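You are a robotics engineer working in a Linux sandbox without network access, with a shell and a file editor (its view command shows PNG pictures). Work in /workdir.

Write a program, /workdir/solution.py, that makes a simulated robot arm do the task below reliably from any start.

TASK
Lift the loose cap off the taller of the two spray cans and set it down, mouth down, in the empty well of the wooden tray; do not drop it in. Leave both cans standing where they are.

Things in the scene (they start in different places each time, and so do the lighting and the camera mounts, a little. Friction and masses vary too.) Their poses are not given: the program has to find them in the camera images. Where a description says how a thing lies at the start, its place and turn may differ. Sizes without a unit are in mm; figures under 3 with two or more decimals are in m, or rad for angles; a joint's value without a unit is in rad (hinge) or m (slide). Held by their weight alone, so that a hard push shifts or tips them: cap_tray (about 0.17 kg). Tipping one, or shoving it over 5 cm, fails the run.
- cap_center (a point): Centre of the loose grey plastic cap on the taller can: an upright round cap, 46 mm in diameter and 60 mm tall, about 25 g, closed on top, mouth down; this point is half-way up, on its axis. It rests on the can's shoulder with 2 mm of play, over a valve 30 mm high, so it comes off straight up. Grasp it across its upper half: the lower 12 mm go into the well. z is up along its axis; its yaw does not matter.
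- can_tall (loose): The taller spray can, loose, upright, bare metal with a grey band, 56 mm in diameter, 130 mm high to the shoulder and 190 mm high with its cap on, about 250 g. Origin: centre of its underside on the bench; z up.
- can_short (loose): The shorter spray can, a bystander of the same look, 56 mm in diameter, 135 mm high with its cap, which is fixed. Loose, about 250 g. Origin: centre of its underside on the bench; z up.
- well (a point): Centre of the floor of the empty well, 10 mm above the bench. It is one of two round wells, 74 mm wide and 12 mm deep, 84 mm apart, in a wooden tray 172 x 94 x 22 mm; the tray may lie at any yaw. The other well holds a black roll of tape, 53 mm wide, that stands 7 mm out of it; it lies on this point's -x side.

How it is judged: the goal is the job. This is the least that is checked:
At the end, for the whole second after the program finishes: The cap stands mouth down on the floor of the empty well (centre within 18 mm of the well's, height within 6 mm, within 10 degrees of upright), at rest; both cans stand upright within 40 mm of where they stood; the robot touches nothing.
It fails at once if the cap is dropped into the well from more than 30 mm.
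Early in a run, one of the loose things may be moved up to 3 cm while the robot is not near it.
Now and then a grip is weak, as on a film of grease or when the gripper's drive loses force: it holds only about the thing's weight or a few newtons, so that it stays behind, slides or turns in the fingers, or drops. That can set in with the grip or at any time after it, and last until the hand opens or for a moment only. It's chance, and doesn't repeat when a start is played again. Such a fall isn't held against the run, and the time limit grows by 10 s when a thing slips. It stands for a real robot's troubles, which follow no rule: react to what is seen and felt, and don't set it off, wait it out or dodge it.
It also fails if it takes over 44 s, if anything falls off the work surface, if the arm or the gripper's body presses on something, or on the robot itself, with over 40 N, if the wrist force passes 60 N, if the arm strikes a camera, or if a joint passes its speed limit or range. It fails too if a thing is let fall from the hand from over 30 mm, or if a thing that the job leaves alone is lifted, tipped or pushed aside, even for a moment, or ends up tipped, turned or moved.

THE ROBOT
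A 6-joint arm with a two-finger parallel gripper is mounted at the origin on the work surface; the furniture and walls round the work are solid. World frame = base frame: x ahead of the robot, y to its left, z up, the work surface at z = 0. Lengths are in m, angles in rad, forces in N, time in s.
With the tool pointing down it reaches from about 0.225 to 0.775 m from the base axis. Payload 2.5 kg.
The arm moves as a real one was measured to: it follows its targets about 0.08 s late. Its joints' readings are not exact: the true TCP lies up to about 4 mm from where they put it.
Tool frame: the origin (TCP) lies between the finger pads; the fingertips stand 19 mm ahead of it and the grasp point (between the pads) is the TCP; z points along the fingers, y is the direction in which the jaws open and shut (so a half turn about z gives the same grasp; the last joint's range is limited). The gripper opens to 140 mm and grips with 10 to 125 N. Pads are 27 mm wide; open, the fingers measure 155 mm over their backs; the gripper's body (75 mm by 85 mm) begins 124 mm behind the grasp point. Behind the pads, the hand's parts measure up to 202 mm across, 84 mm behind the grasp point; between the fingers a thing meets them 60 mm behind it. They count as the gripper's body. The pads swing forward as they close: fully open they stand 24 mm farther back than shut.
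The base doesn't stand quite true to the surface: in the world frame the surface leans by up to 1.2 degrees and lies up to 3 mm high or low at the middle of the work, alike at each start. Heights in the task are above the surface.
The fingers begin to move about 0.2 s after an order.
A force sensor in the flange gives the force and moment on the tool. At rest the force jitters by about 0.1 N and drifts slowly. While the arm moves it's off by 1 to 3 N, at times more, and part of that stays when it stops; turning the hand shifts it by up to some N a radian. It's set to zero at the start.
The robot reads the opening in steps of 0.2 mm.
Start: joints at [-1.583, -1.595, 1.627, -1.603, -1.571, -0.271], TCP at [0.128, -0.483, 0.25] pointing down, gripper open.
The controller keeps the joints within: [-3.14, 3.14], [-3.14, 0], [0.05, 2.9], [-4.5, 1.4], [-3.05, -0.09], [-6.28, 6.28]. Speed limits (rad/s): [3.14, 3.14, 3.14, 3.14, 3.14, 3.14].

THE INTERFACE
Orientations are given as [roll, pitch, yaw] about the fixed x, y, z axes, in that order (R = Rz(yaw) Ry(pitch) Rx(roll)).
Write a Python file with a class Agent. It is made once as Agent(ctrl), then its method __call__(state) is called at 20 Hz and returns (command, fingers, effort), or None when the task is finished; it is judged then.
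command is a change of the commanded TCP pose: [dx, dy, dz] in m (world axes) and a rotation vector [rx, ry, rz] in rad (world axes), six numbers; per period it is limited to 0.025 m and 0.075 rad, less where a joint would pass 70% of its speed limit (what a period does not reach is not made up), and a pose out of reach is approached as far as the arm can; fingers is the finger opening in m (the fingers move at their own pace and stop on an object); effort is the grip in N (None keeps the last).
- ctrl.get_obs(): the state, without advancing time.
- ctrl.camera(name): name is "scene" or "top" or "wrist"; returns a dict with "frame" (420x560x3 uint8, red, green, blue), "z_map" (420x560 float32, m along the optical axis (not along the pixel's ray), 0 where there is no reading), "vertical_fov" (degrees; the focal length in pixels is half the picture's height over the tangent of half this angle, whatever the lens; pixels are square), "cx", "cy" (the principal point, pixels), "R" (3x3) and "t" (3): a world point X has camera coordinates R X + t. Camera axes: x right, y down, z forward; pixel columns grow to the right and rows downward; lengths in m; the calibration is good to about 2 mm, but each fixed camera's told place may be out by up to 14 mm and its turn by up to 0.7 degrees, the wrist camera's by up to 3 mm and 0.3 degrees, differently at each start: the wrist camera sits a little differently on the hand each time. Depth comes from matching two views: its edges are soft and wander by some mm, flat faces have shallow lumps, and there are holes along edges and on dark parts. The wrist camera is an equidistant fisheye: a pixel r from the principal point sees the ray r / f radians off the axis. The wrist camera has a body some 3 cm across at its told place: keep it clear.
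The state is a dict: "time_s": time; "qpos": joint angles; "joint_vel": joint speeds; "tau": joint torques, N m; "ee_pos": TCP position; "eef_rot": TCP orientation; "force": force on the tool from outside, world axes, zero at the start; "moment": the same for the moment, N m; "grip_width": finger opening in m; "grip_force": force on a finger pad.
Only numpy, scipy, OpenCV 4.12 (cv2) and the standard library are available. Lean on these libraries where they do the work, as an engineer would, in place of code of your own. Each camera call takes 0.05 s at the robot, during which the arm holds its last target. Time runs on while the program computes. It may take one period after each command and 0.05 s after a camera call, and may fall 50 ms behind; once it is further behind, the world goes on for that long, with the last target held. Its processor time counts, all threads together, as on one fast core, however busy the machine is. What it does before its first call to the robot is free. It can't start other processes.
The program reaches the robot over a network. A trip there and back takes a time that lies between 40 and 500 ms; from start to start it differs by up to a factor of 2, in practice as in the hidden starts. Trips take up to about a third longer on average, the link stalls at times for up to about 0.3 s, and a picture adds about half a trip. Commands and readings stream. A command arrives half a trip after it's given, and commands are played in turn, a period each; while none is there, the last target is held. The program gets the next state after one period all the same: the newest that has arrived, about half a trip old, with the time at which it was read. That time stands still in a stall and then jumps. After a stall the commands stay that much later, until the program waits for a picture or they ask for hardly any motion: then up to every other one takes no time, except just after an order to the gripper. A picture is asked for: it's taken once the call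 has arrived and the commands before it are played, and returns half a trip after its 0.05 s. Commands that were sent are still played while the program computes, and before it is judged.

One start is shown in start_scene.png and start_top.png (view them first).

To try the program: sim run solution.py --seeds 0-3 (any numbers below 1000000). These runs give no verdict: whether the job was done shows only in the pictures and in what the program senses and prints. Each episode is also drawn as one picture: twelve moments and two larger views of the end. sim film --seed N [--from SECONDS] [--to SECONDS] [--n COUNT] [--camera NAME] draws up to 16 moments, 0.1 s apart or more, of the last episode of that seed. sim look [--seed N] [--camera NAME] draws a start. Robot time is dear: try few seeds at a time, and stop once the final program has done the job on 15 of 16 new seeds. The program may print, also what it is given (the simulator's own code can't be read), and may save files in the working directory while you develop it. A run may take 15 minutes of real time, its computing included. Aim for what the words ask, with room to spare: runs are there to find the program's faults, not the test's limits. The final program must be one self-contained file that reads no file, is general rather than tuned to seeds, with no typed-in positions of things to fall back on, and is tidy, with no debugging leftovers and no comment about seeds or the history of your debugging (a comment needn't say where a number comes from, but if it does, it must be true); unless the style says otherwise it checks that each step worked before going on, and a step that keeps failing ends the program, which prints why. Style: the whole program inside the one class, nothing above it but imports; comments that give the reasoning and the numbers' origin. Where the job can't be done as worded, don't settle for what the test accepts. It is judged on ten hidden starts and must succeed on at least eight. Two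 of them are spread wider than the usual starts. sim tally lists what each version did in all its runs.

View /workdir/start_scene.png

View /workdir/start_top.png

```bash
cd /workdir; ls -la; sim --help; sim run --help; sim look --help; sim film --help; nproc; python3 -c "import matplotlib; print(1)"
```

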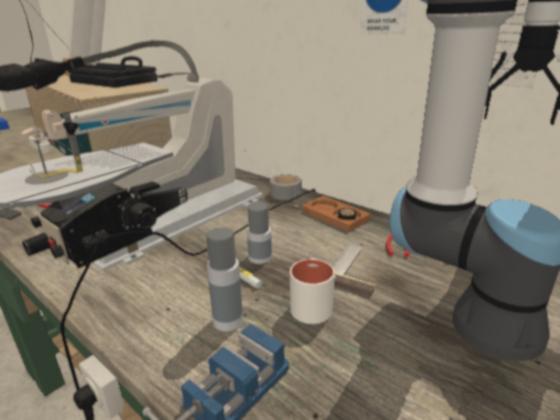

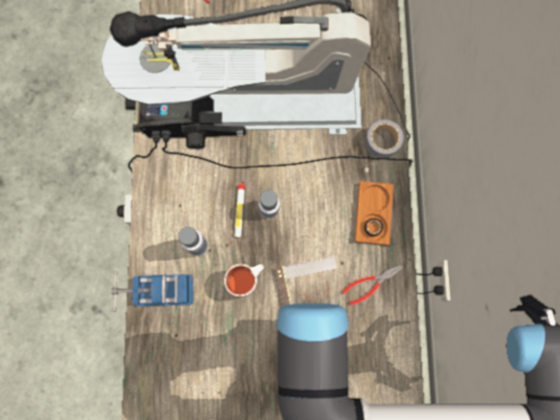

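```text
total 568
drwxr-xr-x  3 agent agent   4096 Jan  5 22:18 .
drwxr-xr-x 23 root  root    4096 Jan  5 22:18 ..
drwxr-xr-x  2 agent agent   4096 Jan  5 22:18 pics
-rw-r--r--  1 agent agent 276244 Jan  1  1970 start_scene.png
-rw-r--r--  1 agent agent 290079 Jan  1  1970 start_top.png
usage: sim [-h] {run,look,film,tally} ...

positional arguments:
  {run,look,film,tally}

options:
  -h, --help            show this help message and exit
usage: sim run [-h] [--seeds SEEDS] [--film] program

positional arguments:
  program

options:
  -h, --help     show this help message and exit
  --seeds SEEDS
  --film
usage: sim look [-h] [--seed SEED] [--camera CAMERA]

options:
  -h, --help       show this help message and exit
  --seed SEED
  --camera CAMERA
usage: sim film [-h] [--seed SEED] [--from START] [--to STOP] [--n N]
                [--camera CAMERA]

options:
  -h, --help       show this help message and exit
  --seed SEED
  --from START
  --to STOP
  --n N
  --camera CAMERA
4
Traceback (most recent call last):
  File "<string>", line 1, in <module>
    import matplotlib; print(1)
    ^^^^^^^^^^^^^^^^^
ModuleNotFoundError: No module named 'matplotlib'
```

```bash
cd /workdir; for s in 1 2 3 4 5 6; do sim look --seed $s --camera top; done; sim look --seed 1 --camera wrist; sim look --seed 1; ls pics; sim tally
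```

```text
picture: /workdir/pics/look_1.png
picture: /workdir/pics/look_2.png
picture: /workdir/pics/look_3.png
picture: /workdir/pics/look_4.png
picture: /workdir/pics/look_5.png
picture: /workdir/pics/look_6.png
picture: /workdir/pics/look_7.png
picture: /workdir/pics/look_8.png
look_1.png
look_2.png
look_3.png
look_4.png
look_5.png
look_6.png
look_7.png
look_8.png
no runs yet
```

```bash
cd /workdir; python3 -c "
import cv2,numpy as np
I=[cv2.imread(f'pics/look_{i}.png') for i in range(1,9)]
print([i.shape for i in I])
I=[cv2.resize(i,(560,420)) for i in I]+[np.zeros((420,560,3),np.uint8)]
cv2.imwrite('m.png',np.vstack([np.hstack(I[k:k+3]) for k in (0,3,6)]))"
```

View /workdir/m.png

```text
[(420, 560, 3), (420, 560, 3), (420, 560, 3), (420, 560, 3), (420, 560, 3), (420, 560, 3), (420, 560, 3), (420, 560, 3)]
```

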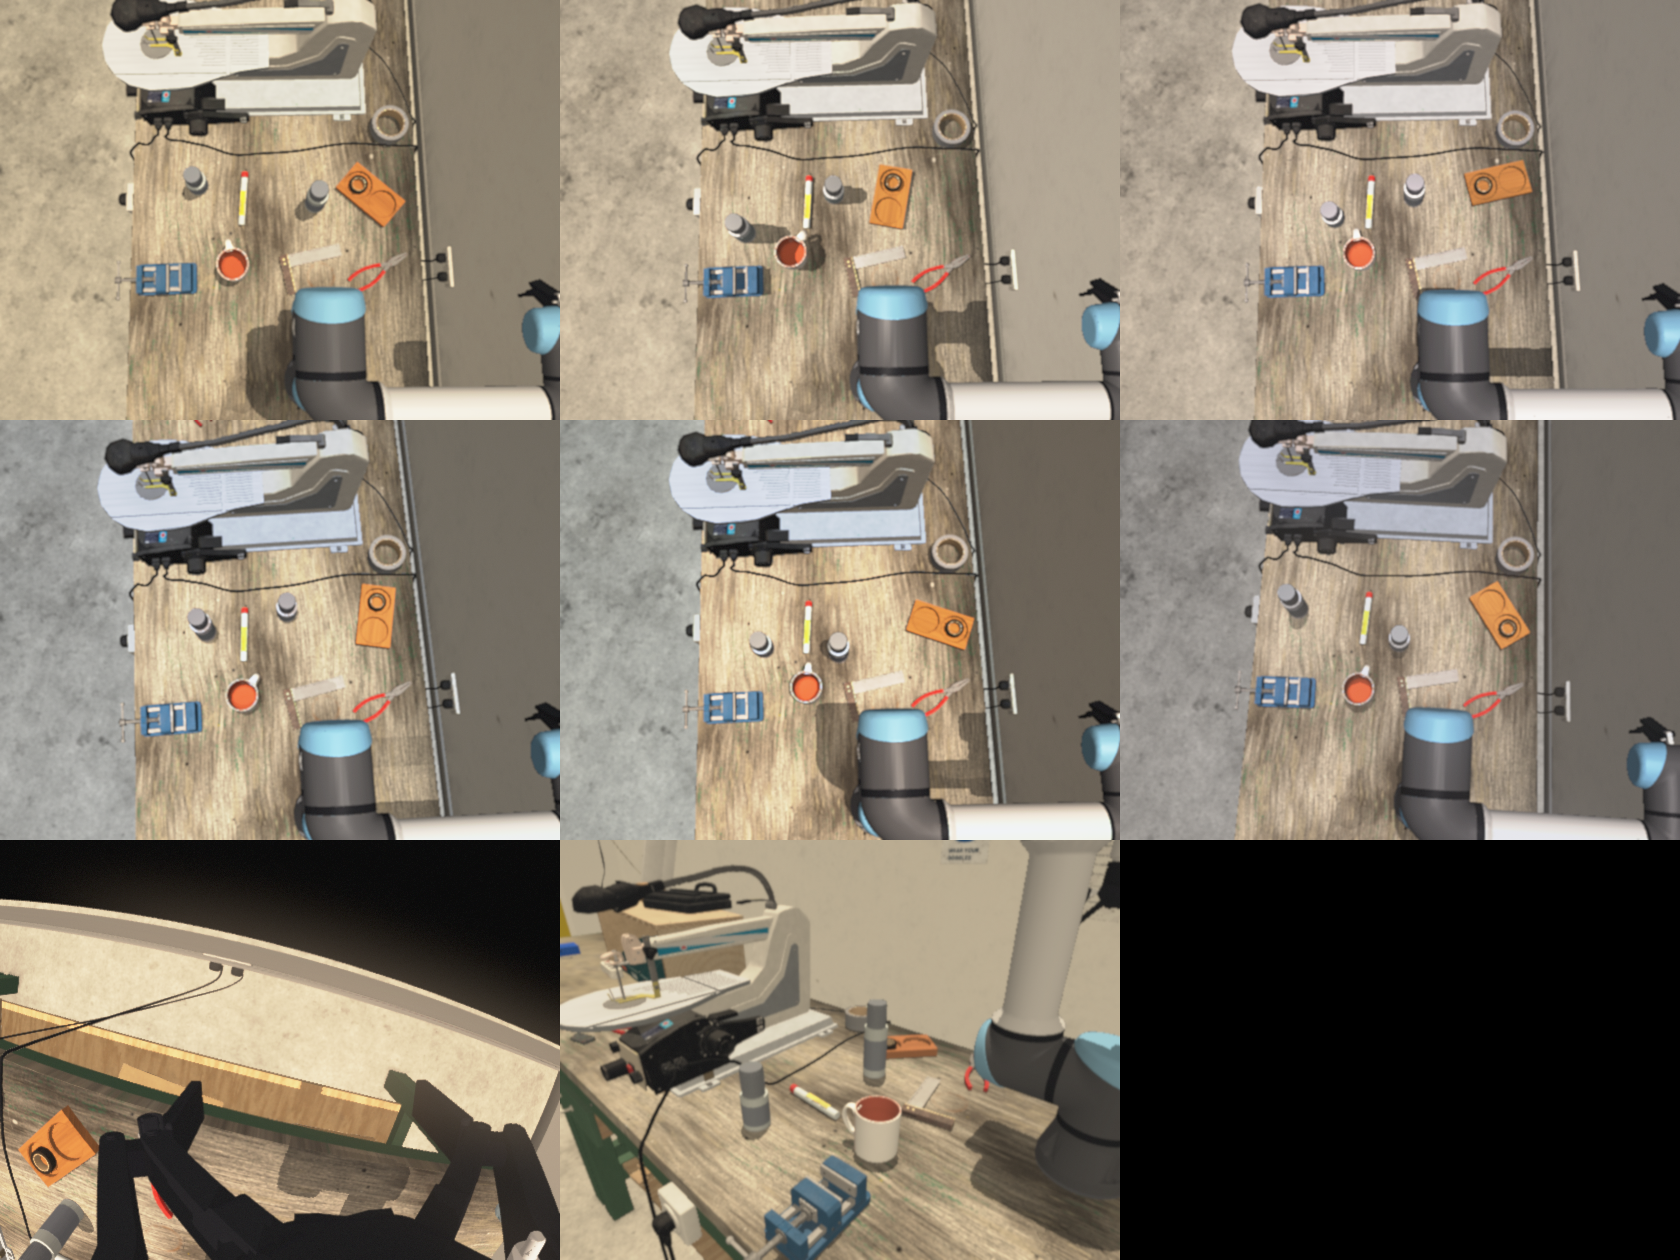

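```bash
cd /workdir; mkdir -p d; cat > probe.py <<'E'
import numpy as np, pickle, time
class Agent:
    def __init__(s,c): s.c=c
    def __call__(s,st):
        D={'st':st}
        for n in ('top','scene','wrist'):
            D[n]=s.c.camera(n); print(n,s.c.get_obs()['time_s'],-D[n]['R'].T@D[n]['t'],D[n]['R'],D[n]['vertical_fov'],D[n]['cx'],D[n]['cy'])
        print(st)
        pickle.dump(D,open('/workdir/d/p%d.pkl'%int(abs(D['top']['t'][0])*1e6),'wb'))
        return None
E
sim run probe.py --seeds 1; ls d
```

```text
seed 1: ran (1.86 s)
  peaks (forces smoothed over 0.04 s; joint_speed as a share of its limit): {'wrist_N': 0.02, 'joint_speed': 0.0}
  printed:
    top 0.125 [0.14544385 0.10502762 1.52925087] [[-1.86795271e-02 -9.99825289e-01  6.83875664e-04]
     [-9.78903495e-01  1.81494460e-02 -2.03515469e-01]
     [ 2.03467500e-01 -4.47102099e-03 -9.79071492e-01]] 41.119228364953905 279.0594831131175 203.1593005733424
    scene 0.3333 [-0.0379168   0.68257623  0.48925882] [[-0.74209347 -0.67005044 -0.01815724]
     [-0.28332907  0.33811148 -0.89744374]
     [ 0.60747174 -0.66084267 -0.44075509]] 55.936460563119084 276.448328133243 207.86482507346136
    wrist 0.525 [ 0.17046403 -0.5543057   0.45524412] [[-9.66520358e-01 -2.56589897e-01 -1.51963139e-04]
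     [-2.49355474e-01  9.39129832e-01  2.36340868e-01]
     [-6.04999658e-02  2.28466153e-01 -9.71670197e-01]] 64.02858801278002 280.82644454769525 211.7807602839847
    {'time_s': 0.0, 'qpos': array([-1.583304, -1.5945  ,  1.6272  , -1.6035  , -1.5708  , -0.271296]), 'joint_vel': array([-0.00068849,  0.00038095, -0.00134297, -0.00083643,  0.00293139,
            0.00161539]), 'tau': array([ -0.27853955, -22.81356785, -23.66500105,  -2.68404659,
             0.02777519,   0.04940511]), 'ee_pos': array([ 0.1279633 , -0.4833568 ,  0.25019886]), 'eef_rot': array([ 3.14158813e+00, -2.55450898e-06, -1.31200800e+00]), 'force': array([0., 0., 0.]), 'moment': array([0.00776821, 0.00517851, 0.00292715]), 'grip_force': 0.0, 'grip_width': 0.14007}
1 run
p106680.pkl
```

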